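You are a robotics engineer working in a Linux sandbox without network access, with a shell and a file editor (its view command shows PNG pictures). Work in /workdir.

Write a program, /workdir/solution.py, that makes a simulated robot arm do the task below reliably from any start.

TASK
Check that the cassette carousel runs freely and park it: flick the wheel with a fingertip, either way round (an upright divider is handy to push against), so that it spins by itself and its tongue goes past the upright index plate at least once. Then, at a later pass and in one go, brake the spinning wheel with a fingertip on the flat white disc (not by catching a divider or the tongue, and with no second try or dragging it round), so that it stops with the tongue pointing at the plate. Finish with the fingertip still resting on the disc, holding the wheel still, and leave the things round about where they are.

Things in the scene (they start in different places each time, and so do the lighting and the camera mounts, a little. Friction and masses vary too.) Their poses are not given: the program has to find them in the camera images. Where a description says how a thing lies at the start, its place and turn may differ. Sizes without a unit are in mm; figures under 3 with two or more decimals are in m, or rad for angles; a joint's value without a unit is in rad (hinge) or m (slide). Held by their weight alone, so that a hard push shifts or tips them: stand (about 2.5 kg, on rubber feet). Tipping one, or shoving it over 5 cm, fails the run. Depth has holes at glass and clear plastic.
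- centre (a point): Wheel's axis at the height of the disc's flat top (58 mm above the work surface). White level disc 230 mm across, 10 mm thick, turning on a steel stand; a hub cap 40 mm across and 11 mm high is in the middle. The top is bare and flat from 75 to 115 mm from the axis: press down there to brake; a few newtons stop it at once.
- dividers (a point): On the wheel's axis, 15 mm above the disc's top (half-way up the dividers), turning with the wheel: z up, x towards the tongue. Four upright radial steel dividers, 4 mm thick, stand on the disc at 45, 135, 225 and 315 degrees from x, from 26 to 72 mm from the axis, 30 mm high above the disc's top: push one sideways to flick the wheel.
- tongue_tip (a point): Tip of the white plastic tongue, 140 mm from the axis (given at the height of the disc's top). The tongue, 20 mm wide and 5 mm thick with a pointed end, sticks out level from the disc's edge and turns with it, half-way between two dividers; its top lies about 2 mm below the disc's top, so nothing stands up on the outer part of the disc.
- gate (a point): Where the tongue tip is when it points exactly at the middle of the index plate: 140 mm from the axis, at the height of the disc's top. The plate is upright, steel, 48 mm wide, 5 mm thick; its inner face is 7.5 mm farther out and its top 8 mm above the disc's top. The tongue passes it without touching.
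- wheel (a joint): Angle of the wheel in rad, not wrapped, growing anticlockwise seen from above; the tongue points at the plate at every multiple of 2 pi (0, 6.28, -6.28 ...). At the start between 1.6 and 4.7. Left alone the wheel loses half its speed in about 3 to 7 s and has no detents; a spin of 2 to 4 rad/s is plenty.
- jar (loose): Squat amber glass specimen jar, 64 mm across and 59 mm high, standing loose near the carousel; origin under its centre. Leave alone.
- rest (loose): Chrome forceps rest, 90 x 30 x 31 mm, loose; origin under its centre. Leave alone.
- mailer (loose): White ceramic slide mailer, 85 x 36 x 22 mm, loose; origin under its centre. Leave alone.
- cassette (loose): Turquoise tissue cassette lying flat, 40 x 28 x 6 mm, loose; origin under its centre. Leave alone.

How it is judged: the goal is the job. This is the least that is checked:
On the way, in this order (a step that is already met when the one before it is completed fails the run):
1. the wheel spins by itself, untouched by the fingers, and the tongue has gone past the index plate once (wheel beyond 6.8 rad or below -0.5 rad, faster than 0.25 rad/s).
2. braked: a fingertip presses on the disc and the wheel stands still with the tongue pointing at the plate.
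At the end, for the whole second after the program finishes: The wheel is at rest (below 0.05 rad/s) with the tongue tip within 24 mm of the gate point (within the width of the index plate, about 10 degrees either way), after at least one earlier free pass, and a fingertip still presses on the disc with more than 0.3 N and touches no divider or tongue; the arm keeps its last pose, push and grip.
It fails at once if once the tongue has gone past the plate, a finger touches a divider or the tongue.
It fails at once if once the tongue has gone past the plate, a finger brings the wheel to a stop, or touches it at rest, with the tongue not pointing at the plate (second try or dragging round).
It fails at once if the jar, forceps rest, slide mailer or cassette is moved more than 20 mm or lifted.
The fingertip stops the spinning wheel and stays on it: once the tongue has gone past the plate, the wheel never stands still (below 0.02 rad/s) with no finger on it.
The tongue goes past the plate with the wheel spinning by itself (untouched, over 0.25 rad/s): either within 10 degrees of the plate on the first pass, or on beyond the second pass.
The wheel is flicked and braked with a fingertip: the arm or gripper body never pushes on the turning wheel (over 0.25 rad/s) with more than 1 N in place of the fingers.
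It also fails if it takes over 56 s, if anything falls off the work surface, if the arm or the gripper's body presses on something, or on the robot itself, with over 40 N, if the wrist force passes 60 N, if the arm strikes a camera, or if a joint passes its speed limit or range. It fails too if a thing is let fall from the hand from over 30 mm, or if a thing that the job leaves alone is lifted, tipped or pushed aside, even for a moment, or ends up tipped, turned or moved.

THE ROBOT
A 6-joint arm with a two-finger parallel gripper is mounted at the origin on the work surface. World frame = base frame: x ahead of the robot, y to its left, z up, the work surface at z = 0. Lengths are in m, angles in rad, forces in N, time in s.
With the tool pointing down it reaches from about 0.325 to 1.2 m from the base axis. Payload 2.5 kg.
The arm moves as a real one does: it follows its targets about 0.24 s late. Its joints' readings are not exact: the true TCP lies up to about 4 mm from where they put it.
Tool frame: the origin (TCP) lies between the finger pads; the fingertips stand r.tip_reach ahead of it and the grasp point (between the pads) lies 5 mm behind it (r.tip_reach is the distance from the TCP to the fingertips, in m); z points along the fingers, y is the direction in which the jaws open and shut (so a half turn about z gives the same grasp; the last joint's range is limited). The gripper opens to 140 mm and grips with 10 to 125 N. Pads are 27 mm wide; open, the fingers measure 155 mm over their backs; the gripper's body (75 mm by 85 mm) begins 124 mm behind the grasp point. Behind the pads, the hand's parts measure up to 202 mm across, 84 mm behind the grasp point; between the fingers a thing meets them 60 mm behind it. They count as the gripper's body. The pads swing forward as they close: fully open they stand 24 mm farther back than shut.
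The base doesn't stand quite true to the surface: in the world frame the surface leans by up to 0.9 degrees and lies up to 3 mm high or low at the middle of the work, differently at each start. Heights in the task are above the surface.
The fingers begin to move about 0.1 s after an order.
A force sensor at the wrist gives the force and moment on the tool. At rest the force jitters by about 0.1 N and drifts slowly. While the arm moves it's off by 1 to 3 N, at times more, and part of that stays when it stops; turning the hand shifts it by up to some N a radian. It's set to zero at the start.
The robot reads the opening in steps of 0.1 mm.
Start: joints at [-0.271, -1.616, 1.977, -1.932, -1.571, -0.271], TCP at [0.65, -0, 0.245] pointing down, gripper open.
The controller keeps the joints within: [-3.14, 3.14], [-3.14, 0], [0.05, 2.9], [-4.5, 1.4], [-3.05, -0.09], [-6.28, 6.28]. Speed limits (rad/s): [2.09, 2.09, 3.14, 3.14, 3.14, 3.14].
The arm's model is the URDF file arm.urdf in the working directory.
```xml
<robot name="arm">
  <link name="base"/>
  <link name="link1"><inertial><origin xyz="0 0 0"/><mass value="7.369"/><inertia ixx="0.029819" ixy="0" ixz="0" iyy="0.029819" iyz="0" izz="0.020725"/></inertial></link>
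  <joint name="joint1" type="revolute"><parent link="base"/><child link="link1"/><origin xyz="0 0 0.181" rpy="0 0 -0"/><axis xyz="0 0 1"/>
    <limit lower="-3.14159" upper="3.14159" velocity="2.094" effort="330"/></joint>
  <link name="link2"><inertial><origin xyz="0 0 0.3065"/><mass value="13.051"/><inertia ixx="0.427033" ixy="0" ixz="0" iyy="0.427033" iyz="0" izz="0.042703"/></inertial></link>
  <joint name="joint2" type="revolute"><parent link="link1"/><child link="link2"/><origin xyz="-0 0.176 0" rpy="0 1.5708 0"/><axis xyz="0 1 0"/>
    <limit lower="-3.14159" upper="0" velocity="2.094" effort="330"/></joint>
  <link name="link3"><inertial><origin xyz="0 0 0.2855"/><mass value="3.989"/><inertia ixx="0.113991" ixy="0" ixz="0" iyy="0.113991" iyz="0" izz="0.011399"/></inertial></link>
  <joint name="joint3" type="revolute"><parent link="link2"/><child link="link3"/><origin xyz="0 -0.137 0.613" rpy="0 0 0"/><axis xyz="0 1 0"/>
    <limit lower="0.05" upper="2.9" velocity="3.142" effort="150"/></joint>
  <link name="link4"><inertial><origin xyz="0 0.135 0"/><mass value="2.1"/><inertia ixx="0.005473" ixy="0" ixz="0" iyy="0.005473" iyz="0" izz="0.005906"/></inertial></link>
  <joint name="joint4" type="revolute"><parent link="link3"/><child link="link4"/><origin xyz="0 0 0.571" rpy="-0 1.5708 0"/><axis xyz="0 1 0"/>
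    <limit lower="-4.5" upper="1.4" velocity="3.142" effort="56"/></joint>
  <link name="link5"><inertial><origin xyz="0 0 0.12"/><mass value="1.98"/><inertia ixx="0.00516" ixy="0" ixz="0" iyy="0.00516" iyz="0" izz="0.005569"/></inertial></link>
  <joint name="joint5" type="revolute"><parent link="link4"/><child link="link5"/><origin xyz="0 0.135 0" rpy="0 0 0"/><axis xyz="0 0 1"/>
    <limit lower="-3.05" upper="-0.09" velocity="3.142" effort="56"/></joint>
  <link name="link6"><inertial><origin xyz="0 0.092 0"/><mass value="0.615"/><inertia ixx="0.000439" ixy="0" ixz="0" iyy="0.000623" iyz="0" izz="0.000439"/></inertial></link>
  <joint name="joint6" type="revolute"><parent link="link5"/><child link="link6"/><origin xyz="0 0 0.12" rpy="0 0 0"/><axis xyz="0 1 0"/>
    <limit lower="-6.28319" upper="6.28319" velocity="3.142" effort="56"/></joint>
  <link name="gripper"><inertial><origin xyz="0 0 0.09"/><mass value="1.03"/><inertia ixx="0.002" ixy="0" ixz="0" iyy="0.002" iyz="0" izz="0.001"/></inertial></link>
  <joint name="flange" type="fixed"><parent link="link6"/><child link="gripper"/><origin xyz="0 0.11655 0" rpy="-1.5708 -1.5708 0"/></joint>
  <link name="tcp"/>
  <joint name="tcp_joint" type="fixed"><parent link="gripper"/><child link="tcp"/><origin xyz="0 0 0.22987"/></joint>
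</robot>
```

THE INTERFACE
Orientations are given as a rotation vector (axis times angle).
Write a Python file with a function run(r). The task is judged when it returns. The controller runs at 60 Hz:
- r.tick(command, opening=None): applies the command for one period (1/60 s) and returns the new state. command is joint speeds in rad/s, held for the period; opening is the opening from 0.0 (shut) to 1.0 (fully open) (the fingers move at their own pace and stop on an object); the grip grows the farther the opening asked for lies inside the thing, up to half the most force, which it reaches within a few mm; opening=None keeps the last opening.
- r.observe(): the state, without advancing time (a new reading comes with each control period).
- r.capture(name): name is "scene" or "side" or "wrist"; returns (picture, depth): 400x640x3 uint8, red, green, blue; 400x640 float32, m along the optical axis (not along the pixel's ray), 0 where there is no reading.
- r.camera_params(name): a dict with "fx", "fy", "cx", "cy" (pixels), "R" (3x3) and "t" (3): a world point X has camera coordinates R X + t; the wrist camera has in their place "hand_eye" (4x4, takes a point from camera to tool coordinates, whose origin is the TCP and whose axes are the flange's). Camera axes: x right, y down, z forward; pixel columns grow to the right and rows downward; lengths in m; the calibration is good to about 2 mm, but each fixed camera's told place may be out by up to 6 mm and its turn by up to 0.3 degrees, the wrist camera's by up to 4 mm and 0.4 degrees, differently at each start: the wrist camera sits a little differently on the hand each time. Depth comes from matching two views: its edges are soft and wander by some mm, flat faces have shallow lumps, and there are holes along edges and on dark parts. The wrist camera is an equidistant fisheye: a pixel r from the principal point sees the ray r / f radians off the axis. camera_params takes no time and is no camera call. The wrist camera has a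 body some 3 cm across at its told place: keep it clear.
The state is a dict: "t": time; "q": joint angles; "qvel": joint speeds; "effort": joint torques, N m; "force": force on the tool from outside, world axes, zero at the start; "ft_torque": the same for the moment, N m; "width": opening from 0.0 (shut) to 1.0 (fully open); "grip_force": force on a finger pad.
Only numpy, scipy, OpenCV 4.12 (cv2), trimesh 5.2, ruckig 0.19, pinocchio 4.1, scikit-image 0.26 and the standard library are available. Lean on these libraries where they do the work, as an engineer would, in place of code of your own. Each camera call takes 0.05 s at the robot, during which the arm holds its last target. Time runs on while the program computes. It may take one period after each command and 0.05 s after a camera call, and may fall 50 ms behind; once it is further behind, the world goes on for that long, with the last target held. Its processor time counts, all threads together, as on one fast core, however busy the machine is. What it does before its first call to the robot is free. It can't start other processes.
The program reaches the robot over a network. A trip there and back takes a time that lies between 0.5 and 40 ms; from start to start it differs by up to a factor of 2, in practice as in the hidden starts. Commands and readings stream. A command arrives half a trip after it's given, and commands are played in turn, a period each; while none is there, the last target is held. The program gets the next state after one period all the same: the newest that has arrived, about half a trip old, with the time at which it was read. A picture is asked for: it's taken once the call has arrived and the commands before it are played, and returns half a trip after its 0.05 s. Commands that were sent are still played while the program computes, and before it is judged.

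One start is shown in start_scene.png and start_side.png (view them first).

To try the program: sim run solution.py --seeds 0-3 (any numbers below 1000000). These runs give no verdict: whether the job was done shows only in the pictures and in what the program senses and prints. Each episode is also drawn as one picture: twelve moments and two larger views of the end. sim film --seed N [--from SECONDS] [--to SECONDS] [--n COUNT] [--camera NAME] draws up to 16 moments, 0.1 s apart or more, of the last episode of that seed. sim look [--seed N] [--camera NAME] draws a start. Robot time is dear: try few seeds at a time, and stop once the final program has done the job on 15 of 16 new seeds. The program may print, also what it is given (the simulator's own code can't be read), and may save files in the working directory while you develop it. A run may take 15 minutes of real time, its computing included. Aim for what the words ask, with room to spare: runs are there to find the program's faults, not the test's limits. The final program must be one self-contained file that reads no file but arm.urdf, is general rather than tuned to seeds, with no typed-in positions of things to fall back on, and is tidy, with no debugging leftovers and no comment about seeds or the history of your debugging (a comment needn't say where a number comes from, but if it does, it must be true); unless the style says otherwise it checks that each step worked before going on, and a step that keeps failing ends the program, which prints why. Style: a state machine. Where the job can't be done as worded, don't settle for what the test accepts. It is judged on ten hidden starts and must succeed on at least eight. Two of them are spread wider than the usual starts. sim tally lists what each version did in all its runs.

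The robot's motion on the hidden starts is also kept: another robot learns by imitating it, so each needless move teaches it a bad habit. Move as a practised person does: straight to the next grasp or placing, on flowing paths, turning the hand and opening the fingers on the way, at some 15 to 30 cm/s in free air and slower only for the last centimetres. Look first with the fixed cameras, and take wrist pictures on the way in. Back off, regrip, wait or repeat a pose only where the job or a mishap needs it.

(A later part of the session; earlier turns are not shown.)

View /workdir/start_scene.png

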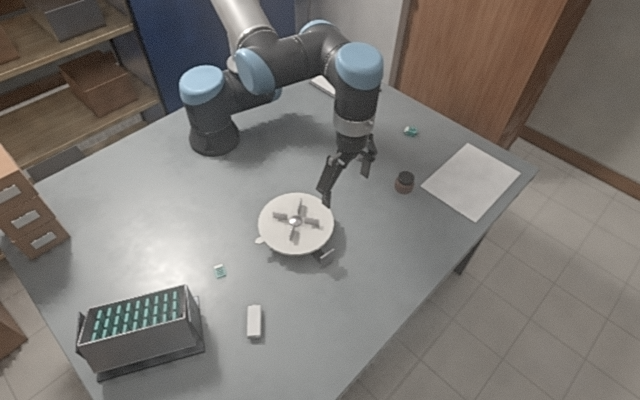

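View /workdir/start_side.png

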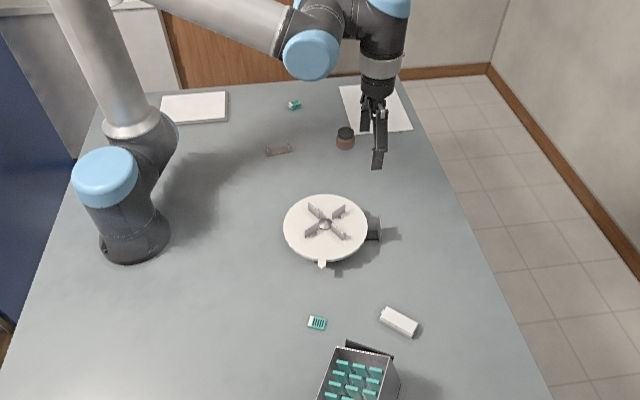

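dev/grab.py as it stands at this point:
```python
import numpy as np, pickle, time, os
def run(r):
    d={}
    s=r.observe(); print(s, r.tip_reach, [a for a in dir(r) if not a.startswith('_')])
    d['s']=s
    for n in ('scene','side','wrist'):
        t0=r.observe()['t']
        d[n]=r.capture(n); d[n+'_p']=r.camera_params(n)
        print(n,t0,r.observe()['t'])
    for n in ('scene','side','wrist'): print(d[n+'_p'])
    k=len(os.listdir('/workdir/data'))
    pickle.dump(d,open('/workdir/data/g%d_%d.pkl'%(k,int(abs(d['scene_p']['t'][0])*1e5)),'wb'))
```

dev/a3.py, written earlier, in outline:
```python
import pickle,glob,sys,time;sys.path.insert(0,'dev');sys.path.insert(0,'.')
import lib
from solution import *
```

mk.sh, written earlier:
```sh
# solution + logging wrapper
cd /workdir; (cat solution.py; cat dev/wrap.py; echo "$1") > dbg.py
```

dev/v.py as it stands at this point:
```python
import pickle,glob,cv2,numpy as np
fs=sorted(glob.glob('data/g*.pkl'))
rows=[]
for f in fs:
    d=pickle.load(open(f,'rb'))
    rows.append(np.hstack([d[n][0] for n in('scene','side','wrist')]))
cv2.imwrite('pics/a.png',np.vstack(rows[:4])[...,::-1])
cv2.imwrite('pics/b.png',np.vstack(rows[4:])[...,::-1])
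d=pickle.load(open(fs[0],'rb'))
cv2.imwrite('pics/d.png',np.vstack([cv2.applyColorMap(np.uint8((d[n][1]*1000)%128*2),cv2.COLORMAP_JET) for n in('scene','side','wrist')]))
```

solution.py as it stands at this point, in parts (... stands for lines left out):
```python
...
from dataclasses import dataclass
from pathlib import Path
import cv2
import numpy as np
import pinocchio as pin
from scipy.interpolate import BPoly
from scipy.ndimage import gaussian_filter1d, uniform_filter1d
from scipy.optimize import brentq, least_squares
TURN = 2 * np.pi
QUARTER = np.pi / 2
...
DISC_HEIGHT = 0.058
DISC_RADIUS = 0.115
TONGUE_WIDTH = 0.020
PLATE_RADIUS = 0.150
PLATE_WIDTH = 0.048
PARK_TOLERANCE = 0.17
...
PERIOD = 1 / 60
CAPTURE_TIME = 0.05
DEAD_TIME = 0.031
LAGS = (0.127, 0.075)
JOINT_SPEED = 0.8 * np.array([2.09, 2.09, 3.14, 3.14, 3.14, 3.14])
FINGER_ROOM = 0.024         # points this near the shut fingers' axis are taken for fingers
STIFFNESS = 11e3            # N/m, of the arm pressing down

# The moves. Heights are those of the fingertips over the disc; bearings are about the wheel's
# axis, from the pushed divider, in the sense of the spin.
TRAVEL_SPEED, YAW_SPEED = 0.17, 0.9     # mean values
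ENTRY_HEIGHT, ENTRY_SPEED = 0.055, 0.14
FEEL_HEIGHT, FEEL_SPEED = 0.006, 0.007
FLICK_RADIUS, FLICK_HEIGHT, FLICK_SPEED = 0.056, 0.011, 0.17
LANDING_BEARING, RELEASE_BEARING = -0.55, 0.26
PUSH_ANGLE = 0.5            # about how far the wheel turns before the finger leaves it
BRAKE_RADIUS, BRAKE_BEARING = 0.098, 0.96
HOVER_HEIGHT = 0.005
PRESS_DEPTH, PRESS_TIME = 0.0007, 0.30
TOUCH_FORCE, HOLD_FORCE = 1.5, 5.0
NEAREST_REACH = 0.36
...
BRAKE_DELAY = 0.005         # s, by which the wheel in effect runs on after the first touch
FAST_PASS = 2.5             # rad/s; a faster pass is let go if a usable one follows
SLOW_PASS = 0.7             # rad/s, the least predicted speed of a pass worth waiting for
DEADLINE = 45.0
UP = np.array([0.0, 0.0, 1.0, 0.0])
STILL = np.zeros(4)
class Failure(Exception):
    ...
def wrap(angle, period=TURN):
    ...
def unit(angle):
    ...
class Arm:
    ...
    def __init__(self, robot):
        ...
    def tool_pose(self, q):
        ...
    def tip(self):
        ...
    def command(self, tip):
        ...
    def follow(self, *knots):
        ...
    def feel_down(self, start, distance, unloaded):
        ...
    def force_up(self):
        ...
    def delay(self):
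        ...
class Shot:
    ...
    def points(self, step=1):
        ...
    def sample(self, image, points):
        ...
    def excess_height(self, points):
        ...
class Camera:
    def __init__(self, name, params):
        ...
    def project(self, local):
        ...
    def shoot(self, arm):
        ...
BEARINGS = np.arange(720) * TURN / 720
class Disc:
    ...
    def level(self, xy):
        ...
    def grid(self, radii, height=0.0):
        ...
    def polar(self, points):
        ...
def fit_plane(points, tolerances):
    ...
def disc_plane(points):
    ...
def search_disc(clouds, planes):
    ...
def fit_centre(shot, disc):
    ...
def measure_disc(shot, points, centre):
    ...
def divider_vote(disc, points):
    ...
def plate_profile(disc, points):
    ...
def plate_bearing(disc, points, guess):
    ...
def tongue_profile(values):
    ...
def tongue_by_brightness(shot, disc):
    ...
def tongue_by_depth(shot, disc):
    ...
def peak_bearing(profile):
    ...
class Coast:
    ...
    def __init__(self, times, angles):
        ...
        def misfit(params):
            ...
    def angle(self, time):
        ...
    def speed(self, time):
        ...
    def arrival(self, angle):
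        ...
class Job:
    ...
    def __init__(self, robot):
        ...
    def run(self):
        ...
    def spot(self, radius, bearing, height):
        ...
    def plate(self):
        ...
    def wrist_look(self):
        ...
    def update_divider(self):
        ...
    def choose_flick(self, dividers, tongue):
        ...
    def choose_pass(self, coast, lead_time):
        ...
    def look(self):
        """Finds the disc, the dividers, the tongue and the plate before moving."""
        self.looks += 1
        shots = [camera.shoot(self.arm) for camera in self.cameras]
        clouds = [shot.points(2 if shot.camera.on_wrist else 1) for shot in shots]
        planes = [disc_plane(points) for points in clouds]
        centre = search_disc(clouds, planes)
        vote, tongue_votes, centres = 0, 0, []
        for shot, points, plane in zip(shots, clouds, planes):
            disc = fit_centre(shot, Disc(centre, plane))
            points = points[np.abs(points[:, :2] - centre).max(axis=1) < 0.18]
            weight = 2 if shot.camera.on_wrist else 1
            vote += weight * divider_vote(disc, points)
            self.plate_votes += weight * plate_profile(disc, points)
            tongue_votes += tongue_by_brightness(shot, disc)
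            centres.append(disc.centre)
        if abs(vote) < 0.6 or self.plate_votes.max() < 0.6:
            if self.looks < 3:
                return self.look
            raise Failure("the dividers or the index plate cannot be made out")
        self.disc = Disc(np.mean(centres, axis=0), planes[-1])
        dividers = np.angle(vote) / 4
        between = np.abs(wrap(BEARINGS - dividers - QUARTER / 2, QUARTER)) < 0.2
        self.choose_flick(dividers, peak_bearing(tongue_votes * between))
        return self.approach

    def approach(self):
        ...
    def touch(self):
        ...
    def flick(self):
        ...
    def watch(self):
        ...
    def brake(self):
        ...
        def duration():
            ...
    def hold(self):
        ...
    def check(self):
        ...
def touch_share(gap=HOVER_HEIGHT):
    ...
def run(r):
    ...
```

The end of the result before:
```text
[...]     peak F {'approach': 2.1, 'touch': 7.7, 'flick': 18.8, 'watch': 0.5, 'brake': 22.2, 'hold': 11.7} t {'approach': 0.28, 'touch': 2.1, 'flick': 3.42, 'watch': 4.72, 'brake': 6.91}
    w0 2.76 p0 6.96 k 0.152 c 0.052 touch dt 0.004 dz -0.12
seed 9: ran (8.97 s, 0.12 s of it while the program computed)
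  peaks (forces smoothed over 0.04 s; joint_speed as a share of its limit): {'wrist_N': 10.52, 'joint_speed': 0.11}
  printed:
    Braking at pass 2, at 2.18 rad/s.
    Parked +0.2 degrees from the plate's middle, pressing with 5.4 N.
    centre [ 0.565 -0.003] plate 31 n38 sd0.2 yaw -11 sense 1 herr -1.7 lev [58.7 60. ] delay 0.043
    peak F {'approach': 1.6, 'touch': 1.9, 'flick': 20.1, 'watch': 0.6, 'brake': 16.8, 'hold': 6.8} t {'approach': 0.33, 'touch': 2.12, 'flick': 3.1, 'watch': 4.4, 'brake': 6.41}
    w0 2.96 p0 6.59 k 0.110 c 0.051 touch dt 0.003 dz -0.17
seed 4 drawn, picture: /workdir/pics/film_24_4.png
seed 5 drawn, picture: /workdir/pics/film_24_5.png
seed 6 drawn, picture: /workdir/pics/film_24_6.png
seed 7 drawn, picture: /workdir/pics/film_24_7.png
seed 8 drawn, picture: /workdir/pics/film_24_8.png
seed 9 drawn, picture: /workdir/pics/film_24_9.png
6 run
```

```bash
cd /workdir; sed -i '/print/d' dev/grab.py; sed -i "s/^    d={}/    d={};s=r.observe()/" dev/grab.py; sim run dev/grab.py --seeds 100-123 | tail -1
cat > dev/a5.py <<'E'
import sys;sys.path.insert(0,'dev')
from a3 import *
def soft(disc,points):
    radius,bearing,height=disc.polar(points)
    on=(np.abs(radius-PLATE_RADIUS)<0.012)&(height>-0.04)&(height<0.014)
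    top=np.zeros(120);np.maximum.at(top,(bearing[on]%TURN/TURN*120).astype(int)%120,np.minimum((height[on]+.04)/.03,1))
    return uniform_filter1d(np.repeat(top,6),37,mode='wrap')
tiles=[]
for f in sorted(glob.glob('data/g*.pkl')):
    d=pickle.load(open(f,'rb'));S=[mk(Camera(n,d[n+'_p']),*d[n],d['s']['q']) for n in('scene','side','wrist')]
    C=[s.points(2 if s.camera.on_wrist else 1) for s in S];PL=[disc_plane(c) for c in C];c0=search_disc(C,PL)
    Ds=[fit_centre(s,Disc(c0,pl)) for s,pl in zip(S,PL)]
    o=f[5:10]+' %s '%c0.round(2)
    for fn in (plate_profile,soft):
        P=[fn(D,c) for D,c in zip(Ds,C)]
        for v in (P[0]+P[1],P[2]):
            b=peak_bearing(v);o+='| %4.0f %.2f/%.2f '%(deg(wrap(b)),v.max(),v[abs(wrap(BEARINGS-b))>.5].max())
    V=[divider_vote(D,c) for D,c in zip(Ds,C)];tv=sum(tongue_by_brightness(s,D) for s,D in zip(S,Ds));dv=np.angle(V[0]+V[1]+2*V[2])/4
    tv=tv*(np.abs(wrap(BEARINGS - dv - QUARTER / 2, QUARTER)) < 0.2);b=peak_bearing(tv)
    print(o,'div fixed-wrist %.0f %.2f'%(deg(np.angle((V[0]+V[1])/V[2]))/4,abs(V[0]+V[1])),'tongue %.0f %.2f/%.2f'%(deg(b),tv.max(),tv[abs(wrap(BEARINGS-b))>.5].max()))
E
python dev/a5.py
cat > dev/a6.py <<'E'
import pickle,glob,numpy as np
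for f in glob.glob('data/r*.pkl'):
    L=pickle.load(open(f,'rb'))['L'];u=np.median([s['force'][2] for t,c,s in L if t=='watch'][-8:])
    F=np.array([s['force'][2]-u for t,c,s in L if t in('brake','hold','check')]);i=np.argmax(F>1.5)
    G=np.array([np.linalg.norm(s['force']) for t,c,s in L if t=='flick'])
    print(f,F[i:i+12].round(0),'min',F[i+1:].min().round(1),'flick ticks>3N',np.nonzero(G>3)[0],G[15:].max().round(0))
E
python dev/a6.py
```

```text
24 run
g0_38 [ 0.6  -0.12] |  -69 1.86/0.32 |  -70 0.97/0.00 |  -69 1.95/1.03 |  -71 1.00/0.27  div fixed-wrist -1 1.46 tongue 129 2.64/0.02
g18_3 [0.59 0.09] |   42 0.43/0.00 |   36 0.97/0.11 |   41 0.99/0.45 |   39 1.00/0.55  div fixed-wrist 2 1.14 tongue 179 2.00/0.24
g19_4 [0.56 0.01] |  -18 0.97/0.11 |  -20 1.00/0.00 |  -15 1.32/0.74 |  -20 1.00/0.50  div fixed-wrist -1 1.36 tongue 193 3.00/0.17
g1_40 [0.58 0.06] |   21 0.43/0.32 |   25 1.00/0.00 |   29 1.23/0.69 |   27 1.00/0.36  div fixed-wrist 3 1.11 tongue 171 2.87/0.20
g20_3 [ 0.45 -0.15] |    2 1.65/0.00 |    0 1.00/0.00 |    2 1.79/0.39 |   -2 1.00/0.16  div fixed-wrist -3 1.58 tongue 242 1.93/0.09
g21_3 [ 0.56 -0.08] |  -49 1.97/0.00 |  -51 1.00/0.00 |  -48 1.98/0.53 |  -50 1.00/0.44  div fixed-wrist -2 1.51 tongue 212 2.87/0.16
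g22_3 [0.54 0.1 ] |   -2 1.43/0.00 |   -8 0.97/0.00 |    0 1.73/0.51 |   -6 1.00/0.15  div fixed-wrist 2 1.28 tongue 150 1.00/0.43
g23_3 [ 0.56 -0.02] |  -34 1.30/0.00 |  -34 1.00/0.00 |  -33 1.52/0.41 |  -36 1.00/0.40  div fixed-wrist -0 1.27 tongue 124 2.00/0.29
g24_3 [0.58 0.03] |   -9 1.32/0.00 |  -11 0.97/0.00 |   -8 1.58/0.42 |  -11 1.00/0.28  div fixed-wrist -3 1.43 tongue 251 3.00/0.13
g25_4 [ 0.54 -0.06] |   27 0.54/0.11 |   27 0.97/0.00 |   30 1.37/0.70 |   26 0.99/0.47  div fixed-wrist 1 1.45 tongue 204 2.95/0.16
g26_3 [ 0.58 -0.06] |  -47 1.65/0.00 |  -48 1.00/0.00 |  -47 1.81/0.79 |  -48 1.00/0.37  div fixed-wrist -1 1.28 tongue 150 3.00/0.79
g27_3 [ 0.51 -0.04] |  -30 1.22/0.00 |  -29 0.89/0.00 |  -28 1.78/0.58 |  -31 0.99/0.38  div fixed-wrist -3 1.49 tongue 104 1.94/0.46
g28_4 [ 0.55 -0.06] |  -28 0.97/0.11 |  -28 0.89/0.00 |  -25 1.46/0.80 |  -29 1.00/0.18  div fixed-wrist -5 1.44 tongue 108 3.00/0.10
g29_3 [ 0.46 -0.12] |    5 1.86/0.00 |    5 1.00/0.00 |    7 1.92/0.66 |    4 1.00/0.24  div fixed-wrist -2 1.52 tongue 232 2.00/0.07
g2_38 [ 0.48 -0.  ] |    5 1.86/0.11 |    2 0.97/0.00 |    7 1.91/1.18 |    3 1.00/0.49  div fixed-wrist -1 1.22 tongue 111 3.00/0.21
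g30_3 [0.55 0.04] |  -48 1.51/0.22 |  -48 0.86/0.00 |  -48 1.74/1.01 |  -48 1.00/0.24  div fixed-wrist 1 1.22 tongue 58 3.00/0.14
g31_3 [ 0.53 -0.15] |   25 1.51/0.00 |   22 1.00/0.00 |   27 1.88/0.52 |   21 1.00/0.23  div fixed-wrist -0 1.57 tongue 196 2.00/0.02
g32_3 [ 0.47 -0.15] |   25 1.97/0.00 |   21 1.00/0.00 |   25 1.91/0.62 |   22 1.00/0.10  div fixed-wrist -7 1.47 tongue 219 2.00/0.13
g33_3 [ 0.61 -0.1 ] |   40 0.76/0.32 |   40 0.97/0.00 |  130 1.15/1.06 |   41 1.00/0.30  div fixed-wrist 1 1.38 tongue 132 3.00/0.25
g34_3 [0.54 0.01] |   65 1.65/0.00 |   62 0.76/0.00 |   66 1.81/0.50 |   65 0.99/0.50  div fixed-wrist 0 1.22 tongue 246 3.00/1.00
g35_3 [ 0.57 -0.16] |  -12 1.76/0.00 |  -16 1.00/0.00 |  -12 1.89/0.48 |  -17 1.00/0.42  div fixed-wrist -1 1.51 tongue 169 3.00/0.06
g36_3 [0.55 0.11] |  -25 1.08/0.11 |  -28 0.97/0.11 |  -24 1.51/0.60 |  -28 0.97/0.43  div fixed-wrist 3 1.22 tongue 154 1.00/0.07
g37_3 [ 0.6  -0.06] |  -44 1.97/0.11 |  -47 1.00/0.00 |  -44 1.97/0.47 |  -48 1.00/0.31  div fixed-wrist 0 1.42 tongue 179 2.00/0.11
g38_3 [0.57 0.  ] |   17 0.97/0.00 |   16 0.97/0.22 |   20 1.47/0.58 |   16 1.00/0.47  div fixed-wrist 0 1.16 tongue 209 2.70/0.11
g39_3 [0.57 0.05] |   -5 1.41/0.11 |   -5 0.97/0.00 |   -5 1.51/0.63 |   -5 1.00/0.61  div fixed-wrist -1 1.24 tongue 190 3.00/0.05
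g3_38 [ 0.62 -0.06] |  -69 1.86/0.11 |  -70 1.00/0.00 |  -69 1.89/0.72 |  -70 1.00/0.41  div fixed-wrist -1 1.48 tongue 166 2.72/0.55
g40_3 [ 0.56 -0.07] |  -41 1.19/0.00 |  -39 0.89/0.00 |  -40 1.64/0.42 |  -41 1.00/0.45  div fixed-wrist 0 1.48 tongue 196 3.00/0.16
g41_3 [0.52 0.  ] |  -41 1.84/0.43 |  -41 0.97/0.11 |  -40 1.84/0.96 |  -42 1.00/0.24  div fixed-wrist -6 1.34 tongue 83 3.00/0.04
g4_38 [0.59 0.05] |  -39 1.62/0.00 |  -41 1.00/0.00 |  -39 1.79/0.51 |  -41 1.00/0.53  div fixed-wrist 3 1.41 tongue 160 2.00/0.07
g5_39 [0.47 0.04] |  -20 0.32/0.22 |  -25 1.00/0.00 |  -21 1.29/0.95 |  -27 1.00/0.32  div fixed-wrist -5 1.23 tongue 78 1.89/0.03
g6_39 [ 0.56 -0.  ] |  -18 0.97/0.00 |  -21 1.00/0.00 |  -14 1.30/0.49 |  -21 1.00/0.24  div fixed-wrist 0 1.24 tongue 247 3.00/0.13
g7_39 [ 0.52 -0.06] |  -53 1.76/0.11 |  -56 1.00/0.00 |  -54 1.89/0.81 |  -57 1.00/0.39  div fixed-wrist -0 1.44 tongue 92 2.02/0.19
data/r472_43.pkl [ 6. 12. 13. 11. 10.  9.  9.  9.  9.  9.  9.  9.] min 5.5 flick ticks>3N [ 0  1  2  3  4  5 23 24] 16.0
data/r578_56.pkl [ 4. 19. 12. 10.  8.  7.  7.  7.  7.  7.  7.  7.] min 5.5 flick ticks>3N [ 0  1  2  3  4 24 25] 22.0
data/r564_-3.pkl [13. 15. 10.  8.  7.  6.  6.  6.  6.  6.  6.  6.] min 5.3 flick ticks>3N [ 0  1  2  3  4 25 26] 20.0
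data/r598_46.pkl [ 7. 15. 11.  8.  7.  6.  6.  6.  6.  6.  6.  6.] min 5.3 flick ticks>3N [ 0  1  2  3  4 24 25] 16.0
data/r517_-61.pkl [15. 14. 12. 10.  9.  9.  9.  9.  9.  9.  8.  8.] min 5.3 flick ticks>3N [ 0  1  2  3  4 23] 15.0
data/r534_100.pkl [16. 16. 13. 11. 10.  9.  9.  9.  9.  9.  9.  9.] min 5.3 flick ticks>3N [ 0  1  2  3  4  5 24 25] 9.0
data/r561_1.pkl [ 4. 19. 13.  9.  8.  8.  8.  8.  8.  8.  7.  7.] min 5.7 flick ticks>3N [ 0  1  2  3  4 24 25] 12.0
data/r602_-119.pkl [ 8. 15. 10.  8.  7.  6.  6.  7.  6.  7.  6.  6.] min 5.1 flick ticks>3N [ 0  1  2  3  4  5 24 25] 20.0
```

```bash
cd /workdir; sed -i 's/self.plate_votes.max() < 0.6/self.plate_votes.max() < 0.25/; s/FEEL_HEIGHT, FEEL_SPEED = 0.006, 0.007/FEEL_HEIGHT, FEEL_SPEED = 0.007, 0.007/' solution.py
sed -i "s/^    key=/    print('centre shift mm',((lev[-1][2]-lev[1][2])*1e3).round(1))\n    key=/" dev/wrap.py
sh dev/mk.sh "FLICK_SPEED=0.125"; sim run dbg.py --seeds 7; sh dev/mk.sh "FAST_PASS=1.2"; sim run dbg.py --seeds 102; sed -n '/^class Job/,$p' solution.py | sed -n 1,30p; awk 'length>100' solution.py
```

```text
seed 7: ran (13.69 s, 0.09 s of it while the program computed)
  peaks (forces smoothed over 0.04 s; joint_speed as a share of its limit): {'wrist_N': 12.32, 'joint_speed': 0.15}
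  printed:
    Braking at pass 2, at 0.40 rad/s.
    Parked -0.7 degrees from the plate's middle, pressing with 5.7 N.
    centre [ 0.518 -0.061] plate -54 n105 sd0.2 yaw -10 sense -1 herr -1.6 lev [61.8 62. ] delay 0.042
    peak F {'approach': 2.0, 'touch': 5.4, 'flick': 16.7, 'watch': 0.6, 'brake': 14.5, 'hold': 12.0} t {'approach': 0.29, 'touch': 2.07, 'flick': 3.35, 'watch': 5.08, 'brake': 11.14}
    w0 1.82 p0 6.31 k 0.173 c 0.053 touch dt 0.004 dz -0.19
    centre shift mm [-1.4  0.3]
seed 7 drawn, picture: /workdir/pics/film_49_7.png
1 run
seed 102: ran (8.97 s, 0.07 s of it while the program computed)
  peaks (forces smoothed over 0.04 s; joint_speed as a share of its limit): {'wrist_N': 11.02, 'joint_speed': 0.29}
  printed:
    Braking at pass 2, at 1.57 rad/s.
    Parked +0.2 degrees from the plate's middle, pressing with 5.2 N.
    centre [0.558 0.012] plate -18 n47 sd0.2 yaw 25 sense 1 herr 4.1 lev [53.2 53.6] delay 0.042
    peak F {'approach': 2.6, 'touch': 1.9, 'flick': 11.4, 'watch': 0.7, 'brake': 14.2, 'hold': 12.2} t {'approach': 0.27, 'touch': 2.16, 'flick': 2.59, 'watch': 3.88, 'brake': 6.4}
    w0 2.76 p0 6.51 k 0.171 c 0.055 touch dt 0.001 dz -0.13
    centre shift mm [-0.7 -0.9]
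seed 102 drawn, picture: /workdir/pics/film_50_102.png
1 run
class Job:
    """The state machine. Each state's method returns the next state, or None at the end."""

    def __init__(self, robot):
        self.arm = Arm(robot)
        self.cameras = [Camera(name, robot.camera_params(name))
                        for name in ("scene", "side", "wrist")]
        self.wrist = self.cameras[-1]
        self.disc = None            # the newest measurement
        self.divider = None         # starting bearing of the divider to push
        self.sense = None           # +1 anticlockwise, -1 clockwise
        self.yaw = None
        self.plate_votes = np.zeros(len(BEARINGS))
        self.plate_bearings = []
        self.height_error = 0.0     # the disc's height by touch, less that by the wrist camera
        self.tip = None             # where the last state left the fingertips
        self.released_at = None     # when the finger left the divider
        self.unloaded = None        # upward force reading with the fingers free
        self.surface = None         # the disc's height under the braking spot
        self.press_at = None        # when the fingertips are to meet it
        self.looks = 0

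    def run(self):
        state = self.look
        while state is not None:
            try:
                state = state()
            except Failure as failure:
                print(f"Stopped in {state.__name__.upper()}: {failure}.")
                return
    return fit_plane(low[::len(low) // 3000 + 1], (0.010, 0.005, 0.004, 0.004)) + [0, 0, DISC_HEIGHT]
```

```bash
cd /workdir; python - <<'E'
s=open('solution.py').read()
s=s.replace("    return fit_plane(low[::len(low) // 3000 + 1], (0.010, 0.005, 0.004, 0.004)) + [0, 0, DISC_HEIGHT]","    surface = fit_plane(low[::len(low) // 3000 + 1], (0.010, 0.005, 0.004, 0.004))\n    return surface + [0, 0, DISC_HEIGHT]")
open('solution.py','w').write(s)
E
sh dev/mk.sh "FAST_PASS=1.8"; sim run dbg.py --seeds 9; sim run solution.py --seeds 2000-2015 | grep -v -e printed -e drawn
```

```text
seed 9: ran (12.59 s, 0.07 s of it while the program computed)
  peaks (forces smoothed over 0.04 s; joint_speed as a share of its limit): {'wrist_N': 11.93, 'joint_speed': 0.11}
  printed:
    Braking at pass 3, at 1.37 rad/s.
    Parked -0.6 degrees from the plate's middle, pressing with 5.7 N.
    centre [ 0.564 -0.003] plate 31 n95 sd0.2 yaw -11 sense 1 herr -1.8 lev [58.7 60. ] delay 0.043
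    peak F {'approach': 1.7, 'touch': 4.4, 'flick': 19.0, 'watch': 0.7, 'brake': 21.9, 'hold': 7.6} t {'approach': 0.28, 'touch': 2.05, 'flick': 3.18, 'watch': 4.48, 'brake': 10.04}
    w0 2.97 p0 6.61 k 0.111 c 0.041 touch dt 0.002 dz -0.15
    centre shift mm [-0.3  1.6]
seed 9 drawn, picture: /workdir/pics/film_51_9.png
1 run
seed 2000: ran (9.37 s, 0.09 s of it while the program computed)
  peaks (forces smoothed over 0.04 s; joint_speed as a share of its limit): {'wrist_N': 12.1, 'joint_speed': 0.43}
    Braking at pass 2, at 1.91 rad/s.
    Parked +0.2 degrees from the plate's middle, pressing with 5.3 N.
seed 2001: ran (9.37 s, 0.1 s of it while the program computed)
  peaks (forces smoothed over 0.04 s; joint_speed as a share of its limit): {'wrist_N': 13.63, 'joint_speed': 0.35}
    Braking at pass 2, at 1.81 rad/s.
    Parked -0.4 degrees from the plate's middle, pressing with 5.2 N.
seed 2002: ran (9.58 s, 0.09 s of it while the program computed)
  peaks (forces smoothed over 0.04 s; joint_speed as a share of its limit): {'wrist_N': 11.2, 'joint_speed': 0.14}
    Braking at pass 2, at 1.49 rad/s.
    Parked +0.1 degrees from the plate's middle, pressing with 5.4 N.
seed 2003: ran (8.37 s, 0.09 s of it while the program computed)
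  peaks (forces smoothed over 0.04 s; joint_speed as a share of its limit): {'wrist_N': 13.25, 'joint_speed': 0.26}
    Braking at pass 2, at 2.10 rad/s.
    Parked +0.6 degrees from the plate's middle, pressing with 5.0 N.
seed 2004: ran (8.99 s, 0.07 s of it while the program computed)
  peaks (forces smoothed over 0.04 s; joint_speed as a share of its limit): {'wrist_N': 15.96, 'joint_speed': 0.51}
    Braking at pass 2, at 1.92 rad/s.
    Parked -0.2 degrees from the plate's middle, pressing with 4.2 N.
seed 2005: ran (9.27 s, 0.17 s of it while the program computed)
  peaks (forces smoothed over 0.04 s; joint_speed as a share of its limit): {'wrist_N': 12.61, 'joint_speed': 0.28}
    Braking at pass 2, at 1.96 rad/s.
    Parked -0.2 degrees from the plate's middle, pressing with 4.9 N.
seed 2006: ran (9.22 s, 0.08 s of it while the program computed)
  peaks (forces smoothed over 0.04 s; joint_speed as a share of its limit): {'wrist_N': 11.46, 'joint_speed': 0.17}
    Braking at pass 2, at 2.06 rad/s.
    Parked -0.3 degrees from the plate's middle, pressing with 5.0 N.
seed 2007: ran (8.82 s, 0.07 s of it while the program computed)
  peaks (forces smoothed over 0.04 s; joint_speed as a share of its limit): {'wrist_N': 15.24, 'joint_speed': 0.2}
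    Braking at pass 2, at 2.13 rad/s.
    Parked +2.0 degrees from the plate's middle, pressing with 5.1 N.
seed 2008: ran (9.29 s, 0.09 s of it while the program computed)
  peaks (forces smoothed over 0.04 s; joint_speed as a share of its limit): {'wrist_N': 12.33, 'joint_speed': 0.18}
    Braking at pass 2, at 2.02 rad/s.
    Parked -0.4 degrees from the plate's middle, pressing with 5.6 N.
seed 2009: ran (9.52 s, 0.09 s of it while the program computed)
  peaks (forces smoothed over 0.04 s; joint_speed as a share of its limit): {'wrist_N': 12.87, 'joint_speed': 0.46}
    Braking at pass 2, at 1.85 rad/s.
    Parked +0.5 degrees from the plate's middle, pressing with 5.5 N.
seed 2010: ran (8.96 s, 0.06 s of it while the program computed)
  peaks (forces smoothed over 0.04 s; joint_speed as a share of its limit): {'wrist_N': 16.39, 'joint_speed': 0.4}
    Braking at pass 2, at 2.11 rad/s.
    Parked -0.6 degrees from the plate's middle, pressing with 5.7 N.
seed 2011: ran (9.78 s, 0.09 s of it while the program computed)
  peaks (forces smoothed over 0.04 s; joint_speed as a share of its limit): {'wrist_N': 16.39, 'joint_speed': 0.35}
    Braking at pass 2, at 1.62 rad/s.
    Parked -0.2 degrees from the plate's middle, pressing with 4.8 N.
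seed 2012: ran (9.19 s, 0.07 s of it while the program computed)
  peaks (forces smoothed over 0.04 s; joint_speed as a share of its limit): {'wrist_N': 9.19, 'joint_speed': 0.44}
    Braking at pass 2, at 2.02 rad/s.
    Parked +1.3 degrees from the plate's middle, pressing with 5.1 N.
seed 2013: ran (9.37 s, 0.07 s of it while the program computed)
  peaks (forces smoothed over 0.04 s; joint_speed as a share of its limit): {'wrist_N': 13.42, 'joint_speed': 0.29}
    Braking at pass 2, at 1.75 rad/s.
    Parked +0.2 degrees from the plate's middle, pressing with 5.0 N.
seed 2014: ran (8.65 s, 0.09 s of it while the program computed)
  peaks (forces smoothed over 0.04 s; joint_speed as a share of its limit): {'wrist_N': 9.07, 'joint_speed': 0.3}
    Braking at pass 2, at 1.86 rad/s.
    Parked +0.6 degrees from the plate's middle, pressing with 5.2 N.
seed 2015: ran (10.07 s, 0.12 s of it while the program computed)
  peaks (forces smoothed over 0.04 s; joint_speed as a share of its limit): {'wrist_N': 15.47, 'joint_speed': 0.5}
    Braking at pass 2, at 1.92 rad/s.
    Parked -1.1 degrees from the plate's middle, pressing with 5.0 N.
16 run
```

```bash
cd /workdir; python - <<'E'
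import cv2,glob,numpy as np
T=[]
for s in range(2000,2016):
    im=cv2.imread(glob.glob(f'pics/film_*_{s}.png')[0]);t=im[740:1060,80:540].copy();cv2.putText(t,str(s),(5,20),0,.7,(0,255,255),2);T.append(t)
cv2.imwrite('pics/a.png',np.vstack([np.hstack(T[i:i+4]) for i in range(0,16,4)]))
E
sim film --seed 2004 --from 2.4 --to 7.2 --n 16 --camera side; sim tally; rm -rf data dbg.py __pycache__
```

View /workdir/pics/a.png

```text
picture: /workdir/pics/part_0_2004.png
version 1, dev/grab.py: 8 runs, on seeds 0-7; peak wrist force 0 N, highest fall 0 mm, largest shift of a thing to be left alone 0 mm
version 2, dev/exp.py: 2 runs, on seeds 3-4; peak wrist force 22 N, highest fall 0 mm, largest shift of a thing to be left alone 0 mm
version 3, dev/exp.py: 2 runs, on seeds 3-4; peak wrist force 22 N, highest fall 0 mm, largest shift of a thing to be left alone 0 mm
version 4, dbg.py: 4 runs, on seeds 0-3; peak wrist force 23 N, highest fall 0 mm, largest shift of a thing to be left alone 0 mm
version 5, dbg.py: 8 runs, on seeds 1-2,4-9; peak wrist force 19 N, highest fall 0 mm, largest shift of a thing to be left alone 0 mm
version 6, dev/grab.py: 24 runs, on seeds 100-123; peak wrist force 0 N, highest fall 0 mm, largest shift of a thing to be left alone 0 mm
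version 7, dbg.py: 1 runs, on seeds 7; peak wrist force 12 N, highest fall 0 mm, largest shift of a thing to be left alone 0 mm
version 8, dbg.py: 1 runs, on seeds 102; peak wrist force 11 N, highest fall 0 mm, largest shift of a thing to be left alone 0 mm
version 9, dbg.py: 1 runs, on seeds 9; peak wrist force 12 N, highest fall 0 mm, largest shift of a thing to be left alone 0 mm
version 10, solution.py as it stands: 16 runs, on seeds 2000-2015; peak wrist force 16 N, highest fall 0 mm, largest shift of a thing to be left alone 0 mm
```

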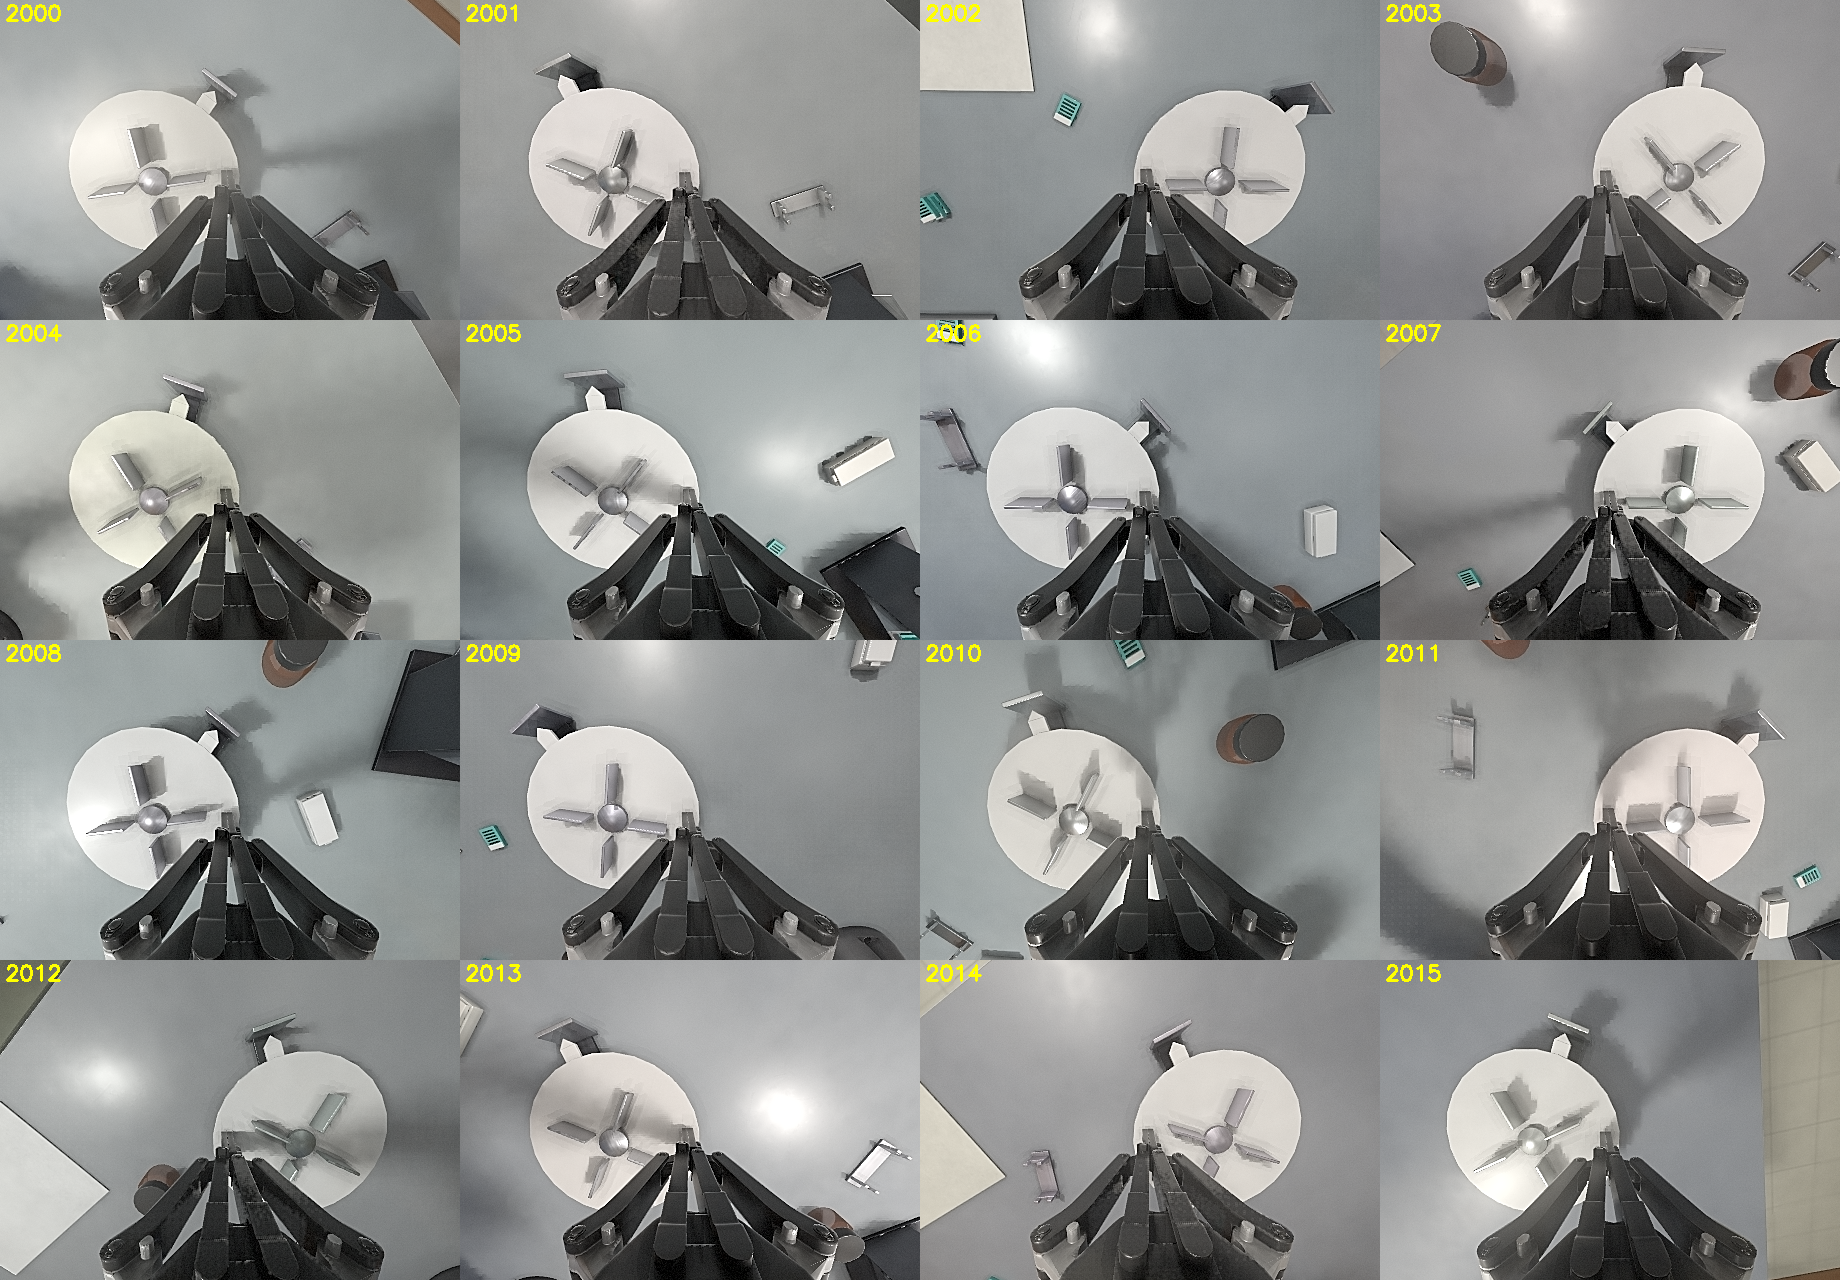

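View /workdir/pics/part_0_2004.png

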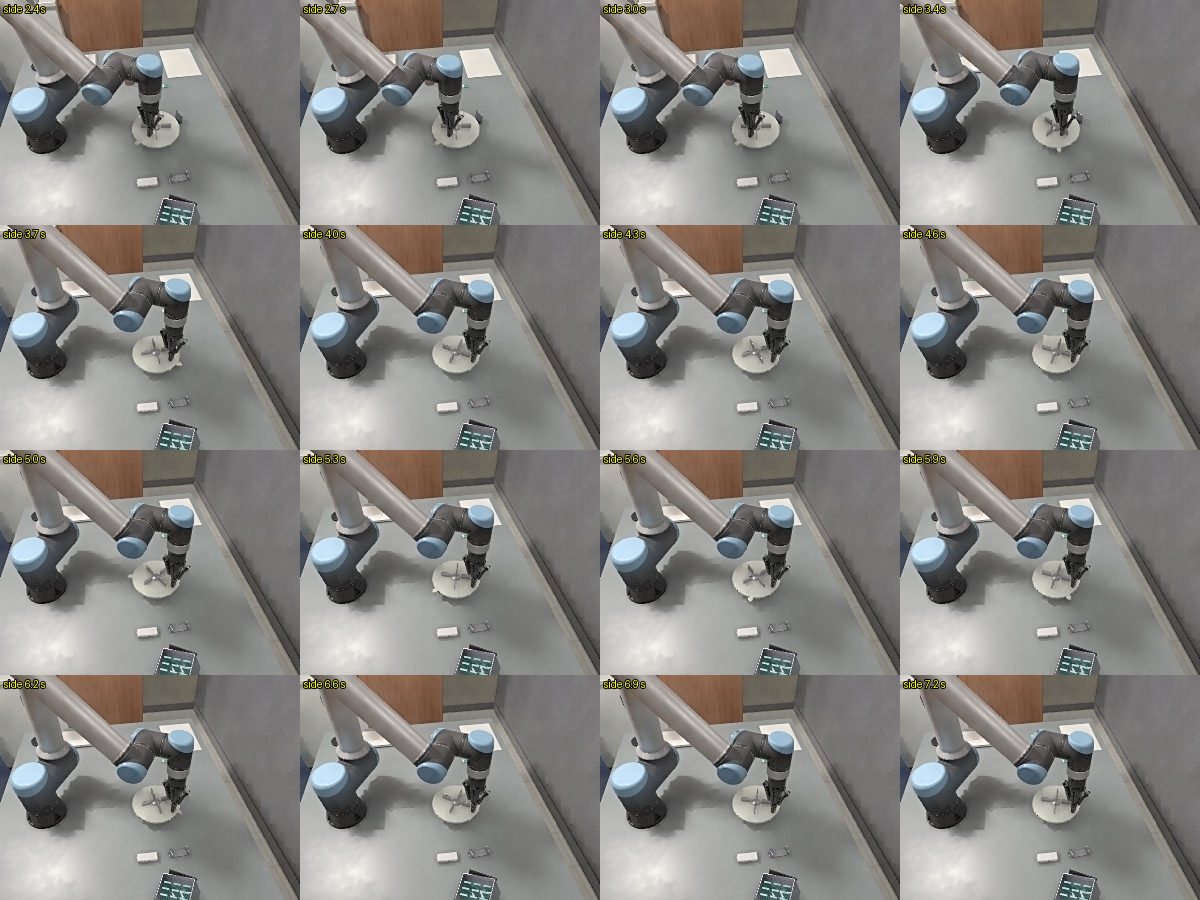

